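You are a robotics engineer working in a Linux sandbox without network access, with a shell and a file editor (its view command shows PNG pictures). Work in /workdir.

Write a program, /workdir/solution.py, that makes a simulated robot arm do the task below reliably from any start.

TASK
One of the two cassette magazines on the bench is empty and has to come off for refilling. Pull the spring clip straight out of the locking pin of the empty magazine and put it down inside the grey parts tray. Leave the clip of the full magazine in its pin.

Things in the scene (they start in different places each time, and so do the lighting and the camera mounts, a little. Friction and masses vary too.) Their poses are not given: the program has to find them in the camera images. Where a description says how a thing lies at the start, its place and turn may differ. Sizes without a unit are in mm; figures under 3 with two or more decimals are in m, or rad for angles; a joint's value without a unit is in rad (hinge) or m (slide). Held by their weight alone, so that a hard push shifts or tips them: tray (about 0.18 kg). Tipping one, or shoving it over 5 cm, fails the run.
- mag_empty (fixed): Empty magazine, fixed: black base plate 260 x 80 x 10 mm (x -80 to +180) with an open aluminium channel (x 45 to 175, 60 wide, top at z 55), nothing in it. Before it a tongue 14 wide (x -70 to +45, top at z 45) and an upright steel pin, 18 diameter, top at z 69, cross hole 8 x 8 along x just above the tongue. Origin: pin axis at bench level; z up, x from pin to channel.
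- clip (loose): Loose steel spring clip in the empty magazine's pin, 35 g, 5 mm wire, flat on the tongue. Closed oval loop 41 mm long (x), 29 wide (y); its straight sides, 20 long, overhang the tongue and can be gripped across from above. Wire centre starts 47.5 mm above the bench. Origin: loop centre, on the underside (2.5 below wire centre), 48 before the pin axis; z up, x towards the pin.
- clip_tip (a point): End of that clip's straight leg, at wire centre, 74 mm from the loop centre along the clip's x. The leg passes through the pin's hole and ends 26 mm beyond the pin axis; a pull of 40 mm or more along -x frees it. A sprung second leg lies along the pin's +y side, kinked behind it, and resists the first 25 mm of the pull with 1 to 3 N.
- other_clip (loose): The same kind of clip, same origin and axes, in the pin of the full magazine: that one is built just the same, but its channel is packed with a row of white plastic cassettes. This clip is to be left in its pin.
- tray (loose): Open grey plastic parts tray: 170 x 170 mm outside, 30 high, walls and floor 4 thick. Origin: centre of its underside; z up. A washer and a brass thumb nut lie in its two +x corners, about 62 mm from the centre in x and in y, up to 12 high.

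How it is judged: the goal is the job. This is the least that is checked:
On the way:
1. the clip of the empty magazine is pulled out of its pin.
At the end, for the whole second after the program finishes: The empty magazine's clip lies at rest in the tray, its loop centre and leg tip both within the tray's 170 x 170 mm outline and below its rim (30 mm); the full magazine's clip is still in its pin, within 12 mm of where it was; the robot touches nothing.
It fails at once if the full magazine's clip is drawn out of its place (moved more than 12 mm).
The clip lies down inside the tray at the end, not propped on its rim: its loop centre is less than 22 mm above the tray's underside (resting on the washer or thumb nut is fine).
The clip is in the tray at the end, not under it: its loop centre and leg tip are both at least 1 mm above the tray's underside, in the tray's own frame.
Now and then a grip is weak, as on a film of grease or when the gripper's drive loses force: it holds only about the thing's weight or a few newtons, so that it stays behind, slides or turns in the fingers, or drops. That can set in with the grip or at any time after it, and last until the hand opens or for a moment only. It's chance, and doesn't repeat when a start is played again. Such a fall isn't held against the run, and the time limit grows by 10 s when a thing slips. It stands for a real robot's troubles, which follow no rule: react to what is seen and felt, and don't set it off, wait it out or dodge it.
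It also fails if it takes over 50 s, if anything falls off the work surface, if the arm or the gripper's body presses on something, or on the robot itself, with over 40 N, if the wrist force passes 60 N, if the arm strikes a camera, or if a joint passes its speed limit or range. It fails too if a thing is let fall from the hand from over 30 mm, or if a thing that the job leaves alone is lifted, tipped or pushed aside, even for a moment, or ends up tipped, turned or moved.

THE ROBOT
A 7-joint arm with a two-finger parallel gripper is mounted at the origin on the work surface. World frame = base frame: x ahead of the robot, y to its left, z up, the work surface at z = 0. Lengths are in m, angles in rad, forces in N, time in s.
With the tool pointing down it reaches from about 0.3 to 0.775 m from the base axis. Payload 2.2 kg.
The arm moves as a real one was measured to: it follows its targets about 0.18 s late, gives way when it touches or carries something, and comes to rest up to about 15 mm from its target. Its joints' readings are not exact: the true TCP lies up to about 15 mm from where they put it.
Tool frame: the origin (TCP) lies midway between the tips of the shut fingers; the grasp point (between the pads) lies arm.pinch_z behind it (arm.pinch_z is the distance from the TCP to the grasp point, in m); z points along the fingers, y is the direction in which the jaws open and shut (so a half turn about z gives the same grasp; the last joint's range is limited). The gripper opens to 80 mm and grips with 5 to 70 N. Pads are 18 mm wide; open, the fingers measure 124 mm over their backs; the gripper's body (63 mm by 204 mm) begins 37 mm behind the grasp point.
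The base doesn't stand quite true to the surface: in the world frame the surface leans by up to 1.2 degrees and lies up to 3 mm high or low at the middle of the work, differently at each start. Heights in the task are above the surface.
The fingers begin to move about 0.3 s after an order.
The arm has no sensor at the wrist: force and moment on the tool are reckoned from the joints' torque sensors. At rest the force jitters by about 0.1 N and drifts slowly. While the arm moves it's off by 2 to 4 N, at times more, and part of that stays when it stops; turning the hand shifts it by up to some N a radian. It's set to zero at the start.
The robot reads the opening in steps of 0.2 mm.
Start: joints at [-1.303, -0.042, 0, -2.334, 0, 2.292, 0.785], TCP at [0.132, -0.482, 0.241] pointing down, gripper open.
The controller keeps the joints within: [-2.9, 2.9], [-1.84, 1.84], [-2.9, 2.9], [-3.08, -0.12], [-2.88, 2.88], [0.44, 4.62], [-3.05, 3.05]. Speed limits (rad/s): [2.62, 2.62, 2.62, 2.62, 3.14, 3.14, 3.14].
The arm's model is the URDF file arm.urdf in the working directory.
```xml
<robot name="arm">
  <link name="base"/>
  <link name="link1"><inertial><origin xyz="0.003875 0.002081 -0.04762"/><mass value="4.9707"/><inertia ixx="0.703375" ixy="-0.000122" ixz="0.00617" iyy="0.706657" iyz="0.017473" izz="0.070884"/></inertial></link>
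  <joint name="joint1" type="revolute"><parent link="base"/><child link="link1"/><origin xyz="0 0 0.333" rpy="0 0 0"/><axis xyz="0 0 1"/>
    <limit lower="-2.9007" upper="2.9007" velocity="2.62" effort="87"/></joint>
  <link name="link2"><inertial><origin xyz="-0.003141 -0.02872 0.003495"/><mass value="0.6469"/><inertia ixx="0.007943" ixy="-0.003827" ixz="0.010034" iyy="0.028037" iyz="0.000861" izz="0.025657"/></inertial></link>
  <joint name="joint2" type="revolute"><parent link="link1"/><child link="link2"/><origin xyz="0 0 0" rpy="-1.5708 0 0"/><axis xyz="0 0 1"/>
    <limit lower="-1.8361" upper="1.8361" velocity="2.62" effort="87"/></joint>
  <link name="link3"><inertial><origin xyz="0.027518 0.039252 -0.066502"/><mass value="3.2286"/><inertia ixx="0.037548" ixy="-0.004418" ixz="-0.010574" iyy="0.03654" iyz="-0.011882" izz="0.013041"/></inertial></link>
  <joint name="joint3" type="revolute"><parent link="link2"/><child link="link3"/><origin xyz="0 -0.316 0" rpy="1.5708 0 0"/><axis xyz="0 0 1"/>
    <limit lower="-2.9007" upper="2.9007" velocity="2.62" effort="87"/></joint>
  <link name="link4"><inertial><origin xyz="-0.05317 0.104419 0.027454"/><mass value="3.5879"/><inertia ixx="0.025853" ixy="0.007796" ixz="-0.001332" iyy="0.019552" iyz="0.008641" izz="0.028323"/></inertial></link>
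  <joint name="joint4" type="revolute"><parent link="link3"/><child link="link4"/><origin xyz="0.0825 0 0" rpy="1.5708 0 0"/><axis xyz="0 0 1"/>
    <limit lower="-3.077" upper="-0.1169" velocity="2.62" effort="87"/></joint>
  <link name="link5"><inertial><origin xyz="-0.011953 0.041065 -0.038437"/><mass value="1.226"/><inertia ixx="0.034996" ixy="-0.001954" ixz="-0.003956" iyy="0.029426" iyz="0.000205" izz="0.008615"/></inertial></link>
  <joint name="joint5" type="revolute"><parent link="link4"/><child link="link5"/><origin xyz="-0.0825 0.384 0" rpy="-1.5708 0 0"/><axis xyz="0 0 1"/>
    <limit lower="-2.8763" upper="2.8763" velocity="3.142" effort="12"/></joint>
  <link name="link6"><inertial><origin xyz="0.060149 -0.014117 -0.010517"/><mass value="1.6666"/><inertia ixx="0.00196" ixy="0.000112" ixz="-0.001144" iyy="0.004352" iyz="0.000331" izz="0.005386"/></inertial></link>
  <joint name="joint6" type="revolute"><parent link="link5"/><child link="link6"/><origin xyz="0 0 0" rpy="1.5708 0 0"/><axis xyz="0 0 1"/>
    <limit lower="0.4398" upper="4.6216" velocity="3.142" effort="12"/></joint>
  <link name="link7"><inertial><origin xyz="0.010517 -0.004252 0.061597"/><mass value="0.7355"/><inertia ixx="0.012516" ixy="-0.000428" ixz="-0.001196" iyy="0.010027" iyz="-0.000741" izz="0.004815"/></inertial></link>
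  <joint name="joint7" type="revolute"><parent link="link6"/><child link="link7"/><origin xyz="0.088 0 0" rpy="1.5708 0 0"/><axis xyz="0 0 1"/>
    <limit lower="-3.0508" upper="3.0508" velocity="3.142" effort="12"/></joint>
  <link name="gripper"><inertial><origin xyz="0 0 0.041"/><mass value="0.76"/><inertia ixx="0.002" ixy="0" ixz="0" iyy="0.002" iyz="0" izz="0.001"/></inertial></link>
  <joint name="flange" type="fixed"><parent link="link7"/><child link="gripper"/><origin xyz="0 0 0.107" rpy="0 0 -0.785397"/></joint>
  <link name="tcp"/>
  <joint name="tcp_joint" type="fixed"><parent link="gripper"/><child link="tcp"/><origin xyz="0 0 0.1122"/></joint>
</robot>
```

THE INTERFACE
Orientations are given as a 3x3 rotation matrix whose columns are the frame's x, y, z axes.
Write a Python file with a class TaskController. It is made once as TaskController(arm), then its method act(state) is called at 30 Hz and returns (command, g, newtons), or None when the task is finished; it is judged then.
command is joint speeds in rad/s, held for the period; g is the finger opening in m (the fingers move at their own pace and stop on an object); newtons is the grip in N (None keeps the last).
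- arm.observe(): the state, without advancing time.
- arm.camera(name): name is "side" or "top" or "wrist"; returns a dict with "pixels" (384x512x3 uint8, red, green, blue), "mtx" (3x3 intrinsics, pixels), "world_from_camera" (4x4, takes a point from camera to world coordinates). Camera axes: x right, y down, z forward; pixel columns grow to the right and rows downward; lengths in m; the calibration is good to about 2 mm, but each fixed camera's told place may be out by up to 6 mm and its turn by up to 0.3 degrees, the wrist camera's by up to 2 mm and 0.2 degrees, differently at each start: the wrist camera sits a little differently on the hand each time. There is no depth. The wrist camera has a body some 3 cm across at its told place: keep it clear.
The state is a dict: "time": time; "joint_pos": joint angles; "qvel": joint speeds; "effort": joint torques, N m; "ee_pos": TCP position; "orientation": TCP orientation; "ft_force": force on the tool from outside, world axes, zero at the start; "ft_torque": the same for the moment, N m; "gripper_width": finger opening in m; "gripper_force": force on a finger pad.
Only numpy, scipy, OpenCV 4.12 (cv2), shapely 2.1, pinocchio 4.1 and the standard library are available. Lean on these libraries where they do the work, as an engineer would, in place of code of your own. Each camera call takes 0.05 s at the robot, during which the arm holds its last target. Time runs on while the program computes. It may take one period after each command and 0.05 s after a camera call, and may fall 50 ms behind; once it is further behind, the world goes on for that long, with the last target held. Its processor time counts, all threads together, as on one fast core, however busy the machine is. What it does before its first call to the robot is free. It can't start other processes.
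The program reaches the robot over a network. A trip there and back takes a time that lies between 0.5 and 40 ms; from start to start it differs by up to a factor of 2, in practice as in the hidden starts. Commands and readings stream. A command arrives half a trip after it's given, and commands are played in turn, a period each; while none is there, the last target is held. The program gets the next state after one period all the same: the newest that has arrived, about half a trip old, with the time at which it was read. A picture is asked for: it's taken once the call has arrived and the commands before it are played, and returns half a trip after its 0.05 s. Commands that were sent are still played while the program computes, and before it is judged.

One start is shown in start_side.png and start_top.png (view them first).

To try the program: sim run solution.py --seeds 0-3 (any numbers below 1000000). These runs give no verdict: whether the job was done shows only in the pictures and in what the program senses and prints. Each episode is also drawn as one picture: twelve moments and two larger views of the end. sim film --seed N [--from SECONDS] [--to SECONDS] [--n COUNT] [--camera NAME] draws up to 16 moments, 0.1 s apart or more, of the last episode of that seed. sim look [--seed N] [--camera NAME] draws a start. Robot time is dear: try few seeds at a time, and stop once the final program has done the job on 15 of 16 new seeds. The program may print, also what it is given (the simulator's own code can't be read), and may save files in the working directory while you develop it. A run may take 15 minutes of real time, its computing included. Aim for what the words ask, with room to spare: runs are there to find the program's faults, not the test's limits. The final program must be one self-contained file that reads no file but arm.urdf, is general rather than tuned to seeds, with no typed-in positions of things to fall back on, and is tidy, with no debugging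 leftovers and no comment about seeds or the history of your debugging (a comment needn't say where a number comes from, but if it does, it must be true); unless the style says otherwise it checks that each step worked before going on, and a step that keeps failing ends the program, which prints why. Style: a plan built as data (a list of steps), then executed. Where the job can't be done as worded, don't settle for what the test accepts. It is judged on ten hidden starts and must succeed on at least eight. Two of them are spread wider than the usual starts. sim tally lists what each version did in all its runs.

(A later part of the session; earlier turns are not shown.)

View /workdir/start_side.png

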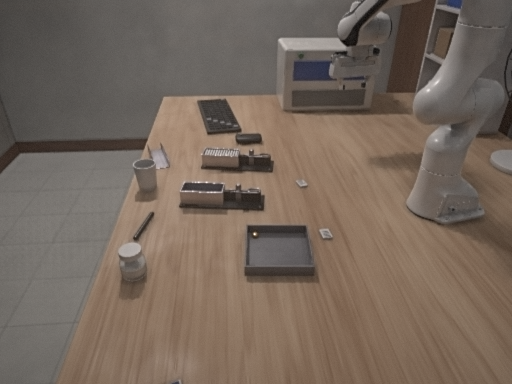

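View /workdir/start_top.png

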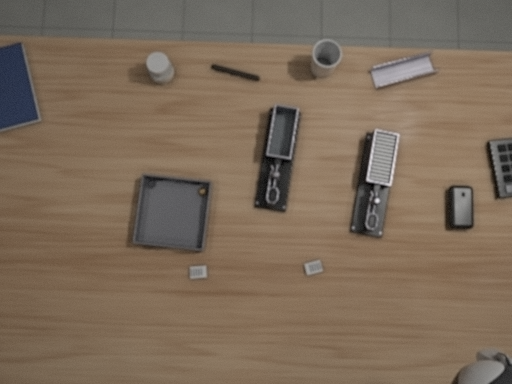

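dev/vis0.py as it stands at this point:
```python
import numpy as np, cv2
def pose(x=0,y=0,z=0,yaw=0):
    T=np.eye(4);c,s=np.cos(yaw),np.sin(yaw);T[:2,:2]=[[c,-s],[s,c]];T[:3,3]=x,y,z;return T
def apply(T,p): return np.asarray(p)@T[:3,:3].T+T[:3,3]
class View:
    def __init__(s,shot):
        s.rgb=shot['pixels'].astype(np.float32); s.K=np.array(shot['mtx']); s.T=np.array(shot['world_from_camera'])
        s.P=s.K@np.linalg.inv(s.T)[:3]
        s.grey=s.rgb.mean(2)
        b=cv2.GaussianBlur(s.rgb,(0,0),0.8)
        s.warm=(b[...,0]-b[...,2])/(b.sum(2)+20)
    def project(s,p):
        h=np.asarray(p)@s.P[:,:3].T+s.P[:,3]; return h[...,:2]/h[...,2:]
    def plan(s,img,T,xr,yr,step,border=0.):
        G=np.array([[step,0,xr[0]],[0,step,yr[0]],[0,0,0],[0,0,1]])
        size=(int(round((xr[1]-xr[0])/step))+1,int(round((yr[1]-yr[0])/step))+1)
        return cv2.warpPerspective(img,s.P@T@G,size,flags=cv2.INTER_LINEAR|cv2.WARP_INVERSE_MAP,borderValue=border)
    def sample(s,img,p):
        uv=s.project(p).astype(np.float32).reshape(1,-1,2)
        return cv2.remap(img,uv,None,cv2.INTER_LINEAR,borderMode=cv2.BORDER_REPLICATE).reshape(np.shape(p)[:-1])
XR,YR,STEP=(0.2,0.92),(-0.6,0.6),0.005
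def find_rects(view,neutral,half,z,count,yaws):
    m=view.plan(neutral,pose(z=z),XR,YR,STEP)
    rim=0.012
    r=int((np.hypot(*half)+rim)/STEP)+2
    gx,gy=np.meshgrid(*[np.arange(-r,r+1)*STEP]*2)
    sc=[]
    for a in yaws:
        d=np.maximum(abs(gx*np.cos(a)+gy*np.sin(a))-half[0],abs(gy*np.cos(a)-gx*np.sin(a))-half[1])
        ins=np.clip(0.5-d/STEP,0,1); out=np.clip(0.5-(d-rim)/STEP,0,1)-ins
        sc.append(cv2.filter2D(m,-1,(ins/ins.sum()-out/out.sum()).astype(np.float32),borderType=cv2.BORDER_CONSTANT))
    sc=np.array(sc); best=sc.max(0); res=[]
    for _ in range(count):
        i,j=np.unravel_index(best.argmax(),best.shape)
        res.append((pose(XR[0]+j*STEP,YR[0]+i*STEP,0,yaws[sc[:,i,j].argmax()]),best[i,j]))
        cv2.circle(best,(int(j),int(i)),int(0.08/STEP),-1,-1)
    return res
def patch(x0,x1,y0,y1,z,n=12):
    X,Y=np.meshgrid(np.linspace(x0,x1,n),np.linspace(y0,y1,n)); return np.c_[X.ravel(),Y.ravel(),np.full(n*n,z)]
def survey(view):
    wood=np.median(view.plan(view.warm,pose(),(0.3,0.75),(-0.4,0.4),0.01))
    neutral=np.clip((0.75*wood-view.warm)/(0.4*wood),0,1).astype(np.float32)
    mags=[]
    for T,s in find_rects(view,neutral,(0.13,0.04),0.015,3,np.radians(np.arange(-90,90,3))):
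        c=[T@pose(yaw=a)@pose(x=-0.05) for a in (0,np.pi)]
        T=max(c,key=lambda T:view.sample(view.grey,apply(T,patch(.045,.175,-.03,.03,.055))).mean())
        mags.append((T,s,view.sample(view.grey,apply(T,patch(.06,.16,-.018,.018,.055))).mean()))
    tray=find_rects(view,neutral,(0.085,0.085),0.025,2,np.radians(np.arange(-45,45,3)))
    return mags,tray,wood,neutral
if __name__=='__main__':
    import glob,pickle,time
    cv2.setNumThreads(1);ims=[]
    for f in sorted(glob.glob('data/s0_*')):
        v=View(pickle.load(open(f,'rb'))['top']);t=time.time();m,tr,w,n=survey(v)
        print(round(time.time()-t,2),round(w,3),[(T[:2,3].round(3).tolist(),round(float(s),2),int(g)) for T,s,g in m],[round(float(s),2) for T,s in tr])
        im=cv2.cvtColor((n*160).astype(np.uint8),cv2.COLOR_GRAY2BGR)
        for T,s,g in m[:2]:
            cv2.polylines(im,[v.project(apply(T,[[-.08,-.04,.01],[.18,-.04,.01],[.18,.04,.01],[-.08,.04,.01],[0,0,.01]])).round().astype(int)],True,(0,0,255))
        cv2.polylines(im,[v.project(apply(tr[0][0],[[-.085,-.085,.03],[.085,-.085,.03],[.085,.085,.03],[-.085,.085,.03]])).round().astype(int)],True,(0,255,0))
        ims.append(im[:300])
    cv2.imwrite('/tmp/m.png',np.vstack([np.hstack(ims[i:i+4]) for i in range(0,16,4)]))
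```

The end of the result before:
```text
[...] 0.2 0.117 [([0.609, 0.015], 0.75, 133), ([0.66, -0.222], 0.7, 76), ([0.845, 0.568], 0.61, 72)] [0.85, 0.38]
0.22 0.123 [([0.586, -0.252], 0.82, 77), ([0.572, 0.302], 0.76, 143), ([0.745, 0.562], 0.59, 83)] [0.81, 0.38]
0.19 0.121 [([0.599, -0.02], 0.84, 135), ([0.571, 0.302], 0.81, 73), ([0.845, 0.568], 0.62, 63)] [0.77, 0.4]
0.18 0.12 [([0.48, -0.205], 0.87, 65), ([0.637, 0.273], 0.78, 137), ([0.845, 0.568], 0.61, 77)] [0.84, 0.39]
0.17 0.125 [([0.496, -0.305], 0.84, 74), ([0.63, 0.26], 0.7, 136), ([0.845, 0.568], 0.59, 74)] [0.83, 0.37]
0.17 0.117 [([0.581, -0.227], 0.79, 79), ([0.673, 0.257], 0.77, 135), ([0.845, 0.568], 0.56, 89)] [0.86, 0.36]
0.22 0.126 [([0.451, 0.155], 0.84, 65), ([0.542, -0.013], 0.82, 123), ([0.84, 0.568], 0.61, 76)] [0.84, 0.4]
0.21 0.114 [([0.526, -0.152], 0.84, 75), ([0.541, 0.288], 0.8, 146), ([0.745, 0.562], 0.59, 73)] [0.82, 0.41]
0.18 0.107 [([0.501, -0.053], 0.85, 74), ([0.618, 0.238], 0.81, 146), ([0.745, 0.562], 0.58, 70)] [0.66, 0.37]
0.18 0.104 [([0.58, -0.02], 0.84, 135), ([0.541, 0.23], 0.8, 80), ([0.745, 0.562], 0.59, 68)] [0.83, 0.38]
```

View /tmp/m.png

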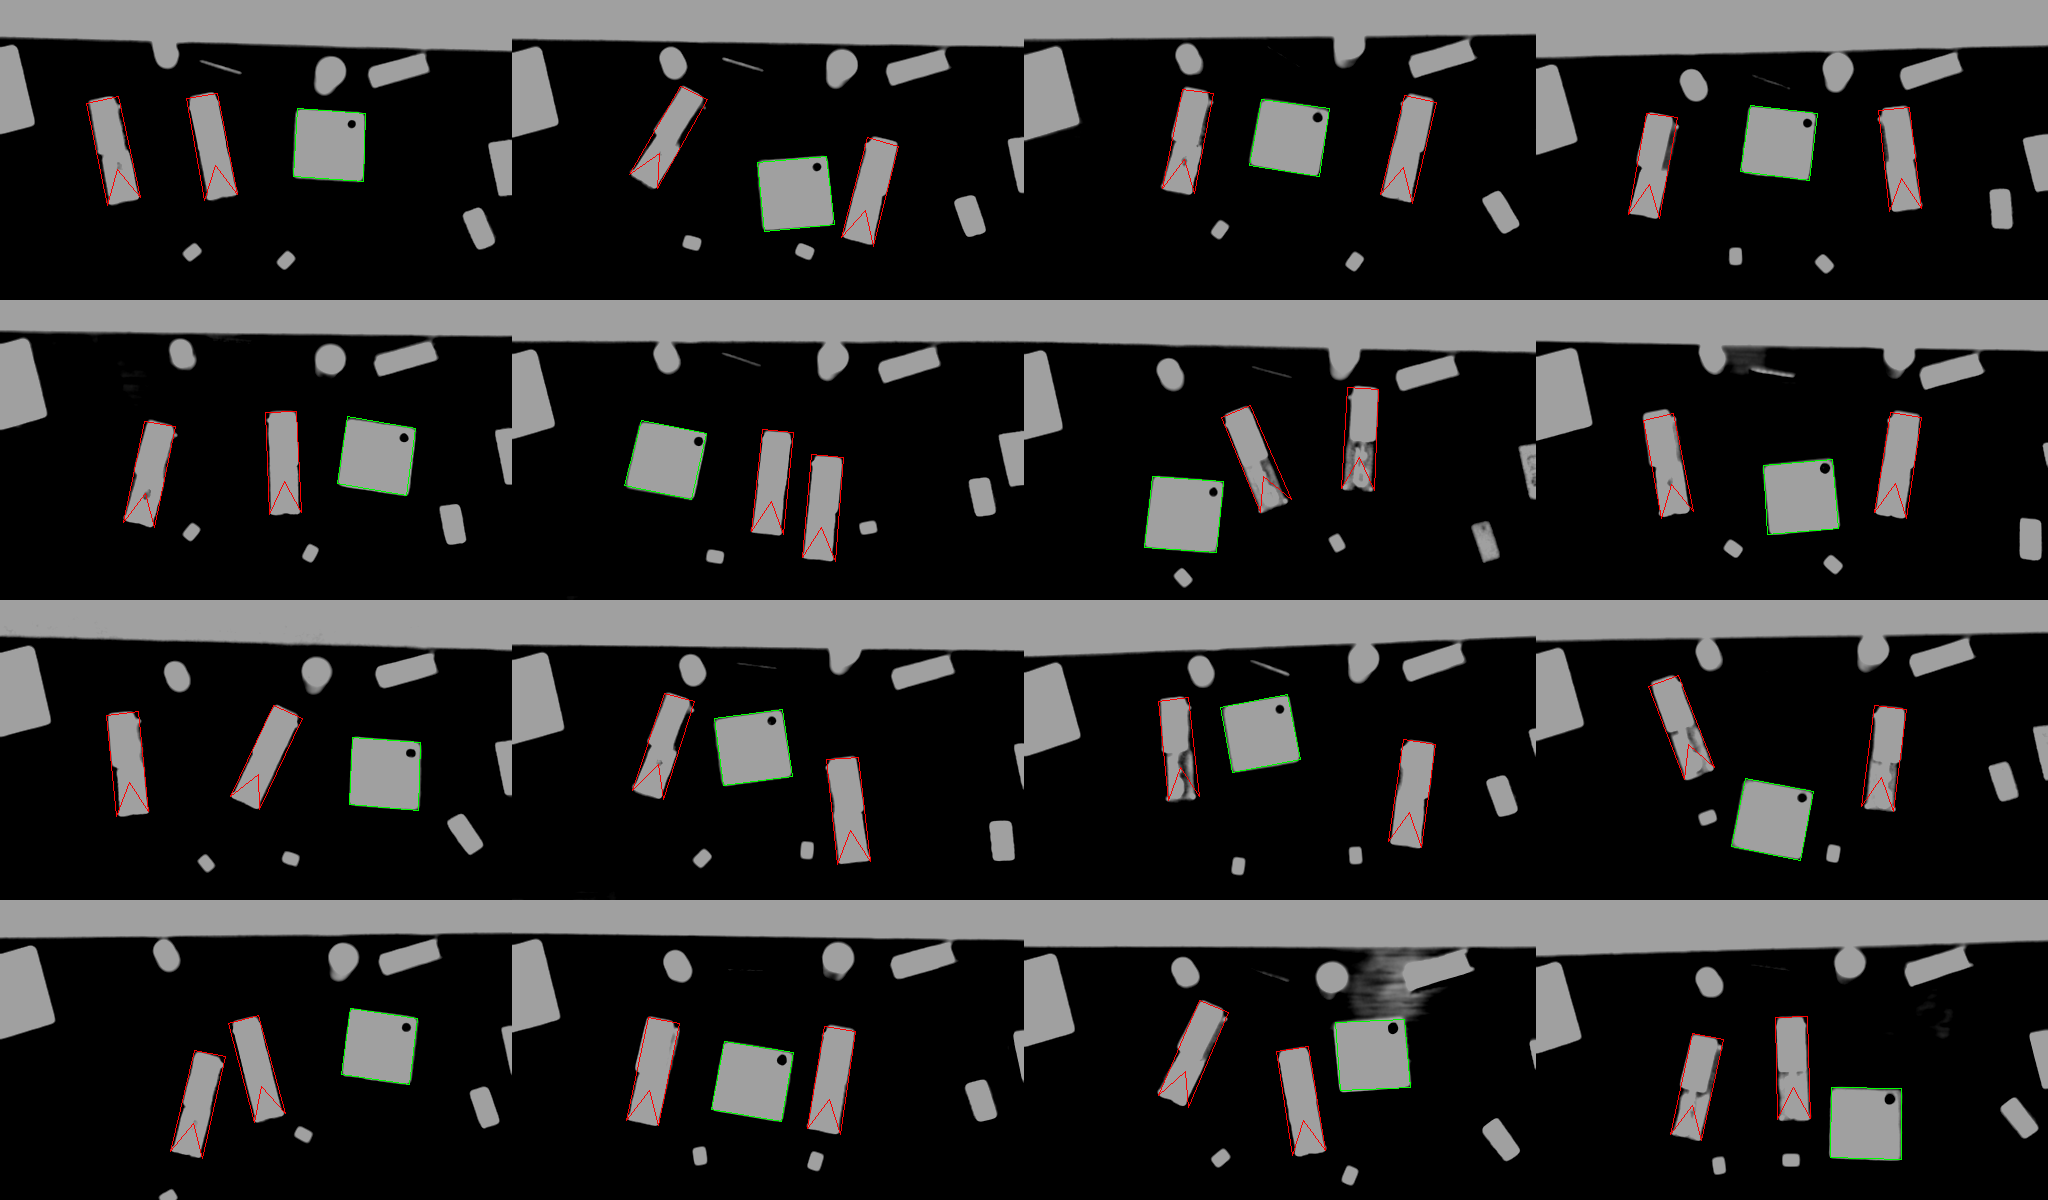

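```bash
cd /workdir; (sed '/^if __name__/,$d' dev/vis0.py; cat <<'E'
import pinocchio as pin, pickle, time
from scipy.spatial.transform import Rotation as Rot
DT=1/30
def down(yaw): return pose(yaw=yaw)[:3,:3]@np.diag([1.,-1,-1])
class TaskController:
    def __init__(s,arm):
        s.arm=arm; s.m=pin.buildModelFromUrdf('arm.urdf'); s.d=s.m.createData(); s.f=s.m.getFrameId('tcp'); s.gen=None; s.log=[]; s.shots=[]; s.g=0.08; s.N=30
    def fk(s,q):
        pin.framesForwardKinematics(s.m,s.d,q); return s.d.oMf[s.f].homogeneous.copy()
    def ik(s,p,R,q):
        q=q.copy()
        for i in range(50):
            T=s.fk(q); e=np.r_[p-T[:3,3],pin.log3(R@T[:3,:3].T)]
            if np.abs(e).max()<1e-6: break
            J=pin.computeFrameJacobian(s.m,s.d,q,s.f,pin.LOCAL_WORLD_ALIGNED); J[:,2]=0
            q+=np.clip(J.T@np.linalg.solve(J@J.T+1e-5*np.eye(6),e),-.3,.3)
        return q
    def go(s,q):
        v=(q-s.q)/DT; s.q=q; yield v,s.g,s.N
    def jmove(s,p,R,T):
        q0=s.q;q1=s.ik(p,R,q0);n=int(T/DT)
        for i in range(1,n+1):
            u=i/n; yield from s.go(q0+(q1-q0)*(10*u**3-15*u**4+6*u**5))
    def lin(s,p,R,T):
        p0=s.fk(s.q)[:3,3];n=int(T/DT)
        for i in range(1,n+1):
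            u=i/n; yield from s.go(s.ik(p0+(p-p0)*(10*u**3-15*u**4+6*u**5),R,s.q))
    def wait(s,T):
        for i in range(int(T/DT)): yield from s.go(s.q)
    def snap(s,n='wrist'):
        s.shots.append((n,s.arm.camera(n),s.st))
    def run(s):
        s.q=s.st['joint_pos'].copy(); s.snap('top')
        mags,tr,_,_=survey(View(s.shots[0][1])); M=min(mags[:2],key=lambda m:m[2])[0]; s.M=M; s.tray=tr[0][0]
        R=down(np.arctan2(M[1,0],M[0,0]))
        yield from s.jmove(apply(M,[-.03,0,.2]),R,2.2); yield from s.wait(.8); s.snap()
        yield from s.lin(apply(M,[-.048,0,.14]),R,.8); yield from s.wait(.7); s.snap()
        s.g=0.05
        yield from s.lin(apply(M,[-.048,0,.10]),R,.8); yield from s.wait(.7); s.snap()
        for d in ([-.043,0,.10],[-.043,0.005,.10],[-.043,0.005,.105],[-.048,0,.10]):
            yield from s.lin(apply(M,d),R,.3); yield from s.wait(.5)
        s.g=0; yield from s.wait(1); s.snap(); s.g=0.08
        yield from s.lin(apply(s.tray,[-.02,0,.18]),R,1.6); yield from s.wait(.7); s.snap(); s.snap('top'); s.snap('side')
        pickle.dump((s.log,s.shots,s.M,s.tray),open(f'data/p1_{time.time_ns()}.pkl','wb'))
    def act(s,st):
        s.st=st
        if s.gen is None: s.gen=s.run()
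        r=next(s.gen,None); s.log.append((st,s.q.copy(),s.fk(s.q))); return r
E
) > dev/probe1.py; sim run dev/probe1.py --seeds 0-2
python3 - <<'E'
import pickle,glob,numpy as np,cv2
np.set_printoptions(precision=1,suppress=True,linewidth=200)
rows=[]
for k,f in enumerate(sorted(glob.glob('data/p1_*'))):
    log,shots,M,tr=pickle.load(open(f,'rb'))
    rows.append(np.hstack([s[1]['pixels'][...,::-1] for s in shots if s[0]=='wrist'][i] for i in (0,1,3,4)) if 0 else np.hstack([[s[1]['pixels'][...,::-1] for s in shots if s[0]=='wrist'][i] for i in (0,1,3,4)]))
    if k<2:
      for st,q,T in log[::6]: print(round(st['time'],2),T[:3,3]*1000,(st['ee_pos']-T[:3,3])*1000,(st['joint_pos']-q)*1000,st['ft_force'],round(st['gripper_width']*1000,1))
cv2.imwrite('/tmp/m.png',np.vstack(rows))
E
```

View /tmp/m.png

```text
seed 0: ran (14.47 s, 0.15 s of it while the program computed)
  peaks (forces smoothed over 0.04 s; joint_speed as a share of its limit): {'wrist_N': 0.93, 'joint_speed': 0.27}
seed 1: ran (14.55 s, 0.14 s of it while the program computed)
  peaks (forces smoothed over 0.04 s; joint_speed as a share of its limit): {'wrist_N': 1.51, 'joint_speed': 0.47}
seed 2: ran (14.47 s, 0.14 s of it while the program computed)
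  peaks (forces smoothed over 0.04 s; joint_speed as a share of its limit): {'wrist_N': 2.05, 'joint_speed': 0.56}
seed 0 drawn, picture: /workdir/pics/film_19_0.png
seed 1 drawn, picture: /workdir/pics/film_19_1.png
seed 2 drawn, picture: /workdir/pics/film_19_2.png
3 run
0.0 [ 132.  -481.   240.4] [-0. -0.  0.] [-0.1 -0.   0.  -0.   0.   0.  -0. ] [0. 0. 0.] 80.5
0.4 [ 140.7 -480.3  240.3] [-8.7 -0.7  0.1] [-17.2  -4.8  -0.   -5.6   0.    0.7  -5.6] [ 0.1 -0.2 -0.1] 80.5
0.6 [ 180.1 -475.1  239.9] [-44.   -4.8   0.5] [-86.  -26.5  -0.  -30.8   0.    4.1 -30.9] [-0.8 -0.6 -0.3] 80.1
0.8 [ 259.3 -454.5  238.6] [-92.5 -16.4   1.3] [-178.1  -67.2   -0.   -79.     0.    11.   -75.8] [-1.9 -0.6 -0.6] 80.1
1.0 [ 370.2 -400.1  235.7] [-130.4  -51.1    4.2] [-258.6 -101.8    0.5 -118.8    0.    20.9 -102. ] [-1.8 -1.2 -0.2] 80.1
1.2 [ 486.9 -297.9  230.6] [-138.4 -105.9    6.8] [-312.2 -116.7    2.5 -139.2    0.    33.  -113.8] [-0.6 -1.  -0. ] 80.1
1.4 [ 576.5 -154.1  223.3] [-107.8 -155.1    7.7] [-327.9 -114.5    5.8 -143.1    0.    45.5 -112.6] [ 1.  -2.1 -0.3] 80.1
1.6 [619.5   1.1 215.1] [ -54.5 -169.3    7.1] [-300.6 -100.3    9.4 -131.9    0.    49.4  -98.2] [ 1.9 -0.2  0.1] 80.1
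1.8 [623.  131.4 207.7] [  -9.7 -140.6    5.3] [-235.   -79.6   11.9 -110.4    0.1   46.8  -73.4] [ 1.6 -0.1  0. ] 80.1
2.0 [610.6 214.2 202.5] [  7.  -86.8   2.2] [-146.4  -56.1   12.4  -84.6    0.1   42.4  -44.6] [ 0.5  2.5 -0.2] 80.1
2.2 [602.2 248.4 200.3] [  1.5 -32.5  -1.2] [-60.2 -33.5  12.4 -59.    0.1  37.4 -19.7] [-1.1  2.  -0. ] 80.1
2.4 [601.  252.5 200. ] [-6.5 -0.1 -3.4] [ -8.7 -17.7  12.4 -40.2   0.1  33.1  -8.8] [0.5 1.3 0.4] 80.1
2.6 [601.  252.5 200. ] [-6.   2.1 -3.5] [ -3.4 -13.6  10.  -34.    0.1  30.5  -8.8] [-0.   0.4 -0.7] 80.1
2.8 [601.  252.5 200. ] [-4.7 -0.3 -3.1] [ -3.4 -13.6   5.9 -32.9   0.1  29.5  -8.8] [0.6 0.5 0.3] 80.1
3.0 [601.  252.5 200. ] [-4.7 -0.3 -3.1] [ -3.4 -13.6   5.8 -32.8   0.1  29.5  -8.7] [0.6 0.4 0.1] 80.1
3.2 [601.  252.5 200. ] [-4.7 -0.3 -3.1] [ -3.4 -13.6   5.8 -32.7   0.1  29.4  -8.8] [0.6 0.4 0.1] 80.1
3.47 [598.3 252.9 190.9] [-2.  -0.7  6. ] [ -5.6 -19.4   5.8 -16.3   0.1   7.1 -11. ] [0.7 0.2 0.4] 80.1
3.67 [590.7 254.1 165.3] [ 4.7 -2.3 27.1] [-11.9 -32.1   5.8  25.7   0.1 -54.5 -17.3] [ 0.4 -0.1  1.2] 80.1
3.87 [584.4 255.1 143.9] [ 7.4 -2.7 28.2] [-14.3 -26.1   5.8  42.9   0.1 -76.8 -22.7] [0.3 0.5 0.9] 80.1
4.07 [583.2 255.3 140. ] [ 2.2 -1.1  4.7] [ -8.9   1.3   5.8  19.6   0.1 -30.5 -21.9] [ 0.9  0.5 -0.2] 80.1
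4.27 [583.2 255.3 140. ] [-0.3 -0.5 -4.4] [ -6.6  12.6   5.8  11.5   0.1 -13.7 -20.5] [-0.6  0.5  0.8] 80.1
4.47 [583.2 255.3 140. ] [-0.  -0.4 -4.3] [ -6.6  12.6   5.8  11.5   0.1 -12.6 -20.5] [0.5 0.9 1.5] 80.1
4.67 [583.2 255.3 140. ] [-0.  -0.4 -4.3] [ -6.6  12.6   5.8  11.5   0.1 -12.5 -20.5] [0.5 1.  1.6] 80.1
4.93 [583.2 255.3 138.6] [-0.  -0.4 -2.9] [ -6.6  10.2   5.8  11.8   0.1 -15.2 -20.5] [0.7 0.9 1.7] 80.1
5.13 [583.2 255.3 126.1] [ 0.  -0.4  9.6] [ -6.6 -11.4   5.8  13.6   0.1 -38.2 -20.5] [0.7 0.9 1.6] 80.1
5.33 [583.2 255.3 108.4] [-0.3 -0.5 22.1] [ -6.6 -36.7   5.8   8.8   0.1 -56.  -20.5] [-0.2  0.6  1.5] 65.9
5.53 [583.2 255.3 100.2] [-1.1 -0.8 12.6] [ -6.6 -22.5   5.8   3.7   0.1 -36.9 -20.5] [-0.7  0.8 -0.1] 50.7
5.73 [583.2 255.3 100. ] [-1.8 -1.1 -1.6] [ -6.6   2.9   5.8   3.6   0.1 -14.1 -20.5] [ 0.3 -0.2  0.2] 50.1
5.93 [583.2 255.3 100. ] [-1.9 -1.1 -3.3] [ -6.6   5.9   5.8   3.6   0.1 -11.2 -20.5] [-0.4  0.2  1.3] 49.9
6.13 [583.2 255.3 100. ] [-1.8 -1.1 -3.2] [ -6.6   5.9   5.8   3.6   0.1 -10.8 -20.5] [-0.1  0.4  1.2] 49.9
6.33 [583.3 255.3 100. ] [-1.8 -1.1 -3.2] [ -6.5   5.8   5.8   3.4   0.1 -10.7 -20.5] [0.2 0.2 1. ] 49.9
6.6 [587.8 254.6 100. ] [-6.3 -0.4 -3.2] [ -2.7  -3.7   5.8 -13.3   0.1  -3.4 -16.6] [-0.2  0.2  1. ] 49.9
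6.8 [588.1 254.5 100. ] [-6.6 -0.5 -3.2] [ -2.4  -4.5   5.5 -14.7   0.1  -2.8 -16.3] [0.3 0.2 0.9] 49.9
7.0 [588.1 254.5 100. ] [-6.4 -0.9 -3.1] [ -2.4  -4.5   4.8 -14.5   0.1  -2.8 -16.3] [0.1 0.5 1. ] 49.9
7.2 [588.2 254.6 100. ] [-6.4 -0.9 -3.1] [ -2.4  -4.6   4.8 -14.6   0.1  -2.8 -16.4] [0.  0.4 1.1] 49.9
7.4 [588.9 259.1 100. ] [-7.  -5.4 -3.1] [ -8.4 -10.7   4.8 -25.3   0.1   1.9 -22.4] [-0.1  0.6  1.1] 49.9
7.6 [588.9 259.5 100. ] [-6.  -4.9 -1.9] [ -8.3 -11.2   4.8 -23.3   0.1   2.3 -22.5] [-0.4  0.3  0.7] 49.9
7.8 [588.9 259.5 100. ] [-5.8 -3.7 -1.3] [ -6.6 -11.2   4.8 -21.7   0.1   2.3 -21.3] [-0.4  0.3 -0.4] 49.9
8.0 [588.9 259.5 100.1] [-5.8 -3.6 -1.4] [ -6.5 -11.1   4.8 -21.7   0.1   2.4 -21.3] [-0.3  0.1 -0.3] 49.9
8.2 [588.9 259.5 104.6] [-5.8 -3.6 -5.9] [ -6.5  -2.7   4.8 -21.2   0.1  10.4 -21.3] [-0.3  0.2 -0.3] 49.9
8.4 [588.9 259.5 105. ] [-4.5 -3.  -5. ] [ -6.5  -2.    4.8 -18.    0.1  11.1 -21.3] [-0.2  0.4 -0.3] 49.9
8.6 [588.9 259.5 105. ] [-3.7 -2.6 -4.3] [ -6.5  -2.    4.8 -16.2   0.1  11.1 -21.3] [ 0.1 -0.1 -0.6] 49.9
8.8 [588.9 259.4 104.9] [-3.6 -2.6 -4.2] [ -6.5  -1.9   4.8 -15.8   0.1  10.8 -21.2] [ 0.2 -0.2 -0.7] 49.9
9.0 [583.6 255.6 100.4] [1.6 1.2 0.4] [ -4.3   5.3   4.8  11.3   0.1  -9.1 -19.1] [ 0.3 -0.1 -0.7] 49.9
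9.2 [583.2 255.3 100. ] [1.5 1.3 0.3] [ -4.1   5.9   4.8  12.4   0.1 -10.8 -18.9] [-0.  -0.5 -0.8] 49.9
9.4 [583.2 255.3 100. ] [ 0.5  0.8 -0.8] [ -4.1   5.9   4.8   9.9   0.1 -10.8 -18.9] [ 0.  -0.1 -0.5] 49.9
9.6 [583.2 255.3 100. ] [ 0.4  0.8 -0.8] [ -4.1   5.9   4.8   9.7   0.1 -10.8 -18.9] [ 0.  -0.3 -0.3] 49.9
9.8 [583.2 255.3 100. ] [ 0.4  0.8 -0.8] [ -4.1   5.9   4.8   9.7   0.1 -10.8 -18.9] [ 0.1 -0.2 -0.2] 49.9
10.0 [583.2 255.3 100. ] [ 0.4  0.8 -0.8] [ -4.1   5.9   4.8   9.7   0.1 -10.8 -18.9] [-0.  -0.2 -0.3] 45.2
10.2 [583.2 255.3 100. ] [ 0.4  0.8 -0.8] [ -4.1   5.9   4.8   9.7   0.1 -10.8 -18.9] [-0.  -0.2 -0.2] 26.1
10.4 [583.2 255.3 100. ] [ 0.4  0.8 -0.8] [ -4.1   5.9   4.8   9.7   0.1 -10.8 -18.9] [-0.  -0.2 -0.3] 6.0
10.6 [583.2 255.3 100. ] [ 0.4  0.8 -0.8] [ -4.1   5.9   4.8   9.8   0.1 -10.8 -18.9] [-0.1 -0.3 -0.3] 0.5
10.87 [585.1 248.8 102. ] [-1.5  7.4 -2.8] [ 6.5 11.7  4.8 13.7  0.1 -8.9 -8.2] [ 0.  -0.3 -0.4] 0.5
11.07 [593.  221.5 110.1] [ -8.1  31.8 -10.9] [49.8 33.9  1.4 26.3  0.1  0.7 36.3] [-0.1  0.7 -0.4] 5.2
11.27 [607.1 172.4 124.8] [-13.5  61.3 -23.9] [100.7  62.5  -2.3  33.7   0.1  24.6 106.5] [-0.3  2.6 -0.2] 24.5
11.47 [624.7 111.3 143.1] [-12.5  75.2 -30.6] [124.7  64.9  -5.1  13.6   0.1  58.3 135.2] [ 0.2  1.  -0.7] 44.4
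11.67 [641.6  52.7 160.7] [-13.   68.1 -29.1] [114.5  35.   -6.4 -31.9   0.1  75.7 127. ] [ 0.8 -0.2 -1. ] 64.4
11.87 [653.9  10.2 173.4] [-13.6  47.3 -22.4] [ 80.6   0.5  -6.6 -67.3   0.1  76.8  95. ] [-0.2  0.1  0.4] 79.3
12.07 [659.5  -9.3 179.2] [ -9.   21.5 -13.2] [ 39.4 -10.   -6.6 -56.9   0.1  56.5  54.7] [ 0.8 -0.2 -0.6] 79.9
12.27 [660.2 -11.9 180. ] [-4.7  2.7 -5.1] [ 10.5 -11.1  -6.6 -35.3   0.1  34.7  25.8] [ 0.2 -0.3 -0.4] 80.1
12.47 [660.2 -11.9 180. ] [-3.6  0.6 -3.1] [  6.9 -11.1  -6.1 -29.7   0.1  29.4  21.5] [ 0.4  0.3 -0.1] 80.1
12.67 [660.2 -11.9 180. ] [-3.7  0.7 -3.1] [  6.9 -11.1  -5.9 -29.7   0.1  29.1  21.4] [ 0.3  0.1 -0.3] 80.1
12.87 [660.2 -11.9 180. ] [-3.7  0.7 -3.1] [  6.9 -11.1  -5.9 -29.7   0.1  29.1  21.5] [ 0.4  0.2 -0.1] 80.1
0.0 [ 132.  -481.   240.4] [-0. -0.  0.] [-0. -0.  0. -0.  0. -0.  0.] [0. 0. 0.] 80.5
0.41 [ 136.1 -480.3  240. ] [-4.2 -0.7  0.4] [-8.4 -1.9 -0.  -1.2  0.  -0.7  2.2] [-0.1 -0.2 -0. ] 80.5
0.61 [ 154.7 -476.9  238.4] [-21.3  -3.7   2. ] [-42.8 -10.3  -0.   -6.6  -0.   -3.8  11.9] [-0.4 -0.5 -0.3] 80.1
0.81 [ 192.1 -467.7  235. ] [-43.3  -8.3   4.9] [-86.8 -26.5   0.  -17.5   0.  -10.1  31.7] [-1.5 -0.3  0. ] 80.1
1.01 [ 245.5 -449.   230. ] [-62.1 -14.6   6.7] [-124.3  -44.4    0.6  -33.4    0.   -17.    52.4] [-1.6 -0.  -0.6] 80.1
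1.21 [ 307.6 -418.2  223.7] [-73.1 -25.3   7.5] [-149.8  -57.4    2.   -48.3    0.   -14.8   65.6] [-1.6 -0.2 -0.4] 80.1
1.41 [ 368.1 -376.6  216.8] [-72.5 -37.2   8.2] [-157.2  -59.9    3.5  -51.     0.   -14.2   72.9] [-2.3  0.6 -0.5] 80.1
1.61 [ 418.4 -330.8  210.3] [-61.6 -42.7   7.6] [-144.1  -55.1    4.9  -48.     0.   -12.8   73.9] [-2.3 -0.5 -1.1] 80.1
1.81 [ 453.7 -290.2  205. ] [-45.2 -37.5   5.9] [-113.1  -46.4    5.9  -42.8    0.   -10.3   68.5] [-2.8 -1.  -0.4] 80.1
2.01 [ 473.9 -262.6  201.6] [-28.7 -23.4   3.5] [-71.2 -36.    6.2 -36.4   0.   -7.1  57.6] [-4.4 -0.2 -0.8] 80.1
2.21 [ 481.8 -250.8  200.2] [-15.3  -6.3   1.1] [-30.1 -25.9   6.2 -29.9   0.   -4.1  44. ] [-5.2  0.3 -0.4] 80.1
2.41 [ 482.7 -249.3  200. ] [-7.6  4.8 -0.4] [ -4.8 -19.    6.2 -25.2   0.   -2.5  32. ] [-4.7 -0.9 -1.5] 80.1
2.61 [ 482.7 -249.3  200. ] [-6.5  6.  -0.6] [ -1.9 -17.5   6.2 -23.6   0.   -2.5  25.1] [-4.2 -1.4 -1. ] 80.1
2.81 [ 482.7 -249.3  200. ] [-6.4  5.9 -0.5] [ -1.9 -17.5   6.2 -23.4   0.   -2.5  23.6] [-4.4 -1.5 -1.1] 80.1
3.01 [ 482.7 -249.3  200. ] [-6.4  5.9 -0.5] [ -1.9 -17.5   6.2 -23.4   0.   -2.5  23.4] [-4.3 -1.4 -1. ] 80.1
3.21 [ 482.7 -249.3  200. ] [-6.4  5.9 -0.4] [ -1.9 -17.5   6.2 -23.3   0.   -2.6  23.4] [-4.  -1.5 -1.2] 80.1
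3.47 [ 480.1 -248.6  190.9] [-3.7  5.2  8.6] [ -0.8 -26.4   6.2  -7.8   0.  -26.9  24.5] [-4.3 -1.3 -0.9] 80.1
3.67 [ 472.7 -246.6  165.3] [ 4.6  2.8 30.1] [  2.3 -46.    6.2  31.8   0.  -84.4  27.3] [-4.4 -1.2 -0. ] 80.1
3.87 [ 466.5 -244.9  143.9] [ 8.7  2.1 30. ] [  4.9 -41.9   5.8  39.3   0.1 -86.6  28.7] [-4.8 -1.2 -0. ] 80.1
4.07 [ 465.3 -244.6  140. ] [3.3 4.  6.6] [  5.4  -8.    4.1  13.6   0.1 -31.8  26.9] [-4.8 -0.1 -0.7] 80.1
4.27 [ 465.3 -244.6  140. ] [ 1.2  4.7 -2.3] [  5.4   6.9   3.3   6.4   0.1 -13.1  26.1] [-3.6 -0.8 -0.5] 80.1
4.47 [ 465.3 -244.6  140. ] [ 1.4  4.6 -2.3] [  5.4   6.9   3.3   6.4   0.1 -12.1  26.1] [-3.8 -0.8 -0.8] 80.1
4.67 [ 465.3 -244.6  140. ] [ 1.4  4.6 -2.3] [  5.4   6.9   3.3   6.4   0.1 -12.1  26.1] [-3.9 -0.9 -0.7] 80.1
4.93 [ 465.3 -244.6  138.6] [ 1.4  4.6 -0.8] [  5.4   3.9   3.3   6.7   0.1 -15.4  26.1] [-3.8 -0.8 -0.5] 80.1
5.13 [ 465.3 -244.6  126.1] [ 1.5  4.5 11.6] [  5.4 -23.3   3.3   8.5   0.1 -43.7  26.1] [-4.  -1.  -0.4] 80.1
5.33 [ 465.3 -244.6  108.4] [ 1.4  4.6 24. ] [  5.4 -53.5   3.3   4.2   0.1 -65.1  26.1] [-4.5 -0.5 -0.5] 65.9
5.53 [ 465.3 -244.6  100.2] [ 0.7  5.  14.6] [  5.4 -35.4   3.3  -0.8   0.1 -42.   26.1] [-4.1 -1.6 -0.7] 50.7
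5.73 [ 465.3 -244.6  100. ] [-0.2  5.4  0.4] [  5.4  -3.7   3.3  -0.8   0.1 -14.1  26. ] [-3.7 -1.7 -0.2] 50.1
5.93 [ 465.3 -244.6  100. ] [-0.4  5.5 -1.5] [  5.4   0.6   3.3  -0.8   0.1 -10.4  26. ] [-4.2 -0.7 -0.4] 49.9
6.13 [ 465.3 -244.6  100. ] [-0.3  5.5 -1.5] [  5.4   0.6   3.3  -0.9   0.1 -10.1  26. ] [-4.2 -0.7 -0.6] 49.9
6.33 [ 465.4 -244.7  100. ] [-0.4  5.5 -1.5] [  5.4   0.5   3.3  -1.    0.1 -10.   26. ] [-4.  -0.7 -0.6] 49.9
6.6 [ 469.8 -245.8  100. ] [-4.8  6.7 -1.5] [  3.5  -9.    3.3 -16.9   0.1  -3.8  24.1] [-4.  -0.7 -0.5] 49.9
6.8 [ 470.2 -245.9  100. ] [-4.8  6.6 -1.3] [  3.3  -9.8   3.3 -17.7   0.1  -3.   24. ] [-4.5 -0.4 -0.6] 49.9
7.0 [ 470.2 -245.9  100. ] [-4.3  6.4 -0.9] [  3.3  -9.8   3.3 -16.5   0.1  -3.   23.9] [-4.7 -0.2 -0.7] 49.9
7.2 [ 470.2 -245.9  100. ] [-4.3  6.3 -0.9] [  3.2  -9.8   3.3 -16.4   0.1  -3.   23.8] [-4.7 -0.2 -0.8] 49.9
7.4 [ 471.4 -241.5  100. ] [-5.5  1.9 -0.9] [ -5.2  -7.7   3.3 -12.9   0.1  -4.4  15.4] [-4.7 -0.4 -0.7] 49.9
7.6 [ 471.5 -241.1  100. ] [-5.4  1.9 -0.9] [ -5.2  -7.5   3.3 -12.6   0.1  -4.5  14.7] [-4.3 -0.3 -0.8] 49.9
7.8 [ 471.5 -241.1  100. ] [-5.   2.7 -0.9] [ -3.4  -7.5   3.3 -12.7   0.1  -4.5  14.7] [-4.   0.1 -1.1] 49.9
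8.0 [ 471.5 -241.1  100.1] [-5.   2.8 -0.9] [ -3.3  -7.4   3.3 -12.6   0.1  -4.4  14.7] [-3.9 -0.  -1. ] 49.9
8.2 [ 471.5 -241.1  104.6] [-5.   2.8 -5.5] [ -3.3   3.2   3.3 -12.2   0.1   5.8  14.7] [-3.8 -0.  -1. ] 49.9
8.4 [ 471.5 -241.1  105. ] [-4.4  2.4 -5.4] [ -3.3   4.1   3.3 -10.9   0.1   6.7  14.7] [-4.4 -0.3 -0.6] 49.9
8.6 [ 471.5 -241.1  105. ] [-3.7  2.1 -4.9] [-3.3  4.1  3.3 -9.5  0.1  6.7 14.7] [-4.1 -0.4 -0.6] 49.9
8.8 [ 471.4 -241.1  104.9] [-3.7  2.2 -4.9] [-3.1  4.   3.3 -9.3  0.1  6.5 14.9] [-4.2 -0.4 -0.7] 49.9
9.0 [ 465.8 -244.4  100.4] [ 1.9  5.4 -0.3] [ 7.2  0.9  3.3  2.6  0.1 -8.6 25.2] [-4.2 -0.4 -0.7] 49.9
9.2 [ 465.3 -244.6  100. ] [2.2 5.3 0.1] [ 8.   0.6  2.7  3.6  0.1 -9.9 26. ] [-4.1 -0.5 -0.3] 49.9
9.4 [ 465.3 -244.6  100. ] [1.9 4.7 0.1] [ 7.7  0.6  1.7  3.6  0.1 -9.9 26. ] [-3.9 -0.4 -0.2] 49.9
9.6 [ 465.3 -244.6  100. ] [1.9 4.6 0.1] [ 7.7  0.6  1.6  3.6  0.1 -9.9 26. ] [-4.1 -0.4 -0.2] 49.9
9.8 [ 465.3 -244.6  100. ] [1.9 4.6 0.1] [ 7.7  0.6  1.7  3.6  0.1 -9.9 26. ] [-4.1 -0.4 -0.3] 49.9
10.0 [ 465.3 -244.6  100. ] [1.9 4.6 0.1] [ 7.7  0.6  1.6  3.6  0.1 -9.9 26. ] [-4.1 -0.6 -0.2] 45.2
10.2 [ 465.3 -244.6  100. ] [1.9 4.6 0.1] [ 7.7  0.6  1.6  3.6  0.1 -9.9 26. ] [-4.1 -0.6 -0.1] 26.1
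10.4 [ 465.3 -244.6  100. ] [1.9 4.6 0.1] [ 7.7  0.6  1.7  3.6  0.1 -9.9 26. ] [-4.1 -0.5 -0.1] 6.0
10.6 [ 465.3 -244.6  100. ] [1.9 4.6 0.1] [ 7.7  0.6  1.6  3.6  0.1 -9.8 26. ] [-4.  -0.5 -0. ] 0.5
10.87 [ 466.9 -240.8  102. ] [ 0.3  0.8 -1.9] [-0.3  6.1  1.7  5.1  0.1 -6.  18.1] [-4.  -0.5 -0.1] 0.5
11.07 [ 473.5 -224.7  110.1] [ -6.2 -15.1 -10.1] [-32.8  27.7   1.6   9.9   0.1  10.9 -15. ] [-4.4 -0.9 -0.2] 5.2
11.27 [ 485.4 -195.8  124.8] [-12.8 -34.9 -23.3] [-72.5  60.1   1.7  12.    0.1  43.8 -73.6] [-6.4 -2.2 -1.1] 24.5
11.47 [ 500.3 -159.7  143.1] [-13.5 -44.4 -31. ] [ -89.8   73.4    1.7    3.     0.1   74.4 -103.1] [-5.3 -2.  -1.7] 44.4
11.67 [ 514.5 -125.2  160.7] [-13.2 -40.3 -29.7] [-82.   56.8   1.8 -17.7   0.   80.1 -98.7] [-4.3 -1.7 -1.2] 64.4
11.87 [ 524.7 -100.1  173.4] [-11.3 -27.9 -22.9] [-57.9  30.7   2.  -32.7   0.   70.7 -75.9] [-4.9 -0.7 -1.6] 79.3
12.07 [529.5 -88.6 179.2] [ -6.2 -12.6 -14.2] [-27.4  14.4   2.  -27.6   0.   50.8 -46. ] [-4.  -1.1 -0.8] 79.9
12.27 [530.1 -87.1 180. ] [-1.5 -1.6 -8.4] [ -5.4   9.2   2.  -16.2   0.   34.6 -24. ] [-5.6 -0.3 -0.7] 80.1
12.47 [530.1 -87.1 180. ] [-0.7 -0.1 -7.5] [ -2.5   9.1   2.  -13.3   0.   31.4 -20.5] [-5.5 -0.3 -0.3] 80.1
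12.67 [530.1 -87.1 180. ] [-0.7 -0.1 -7.5] [ -2.5   9.1   2.  -13.3   0.   31.2 -20.5] [-5.3 -0.7 -0.3] 80.1
12.87 [530.1 -87.1 180. ] [-0.7 -0.1 -7.5] [ -2.5   9.1   2.  -13.3   0.   31.2 -20.5] [-5.1 -0.4 -0.2] 80.1
```

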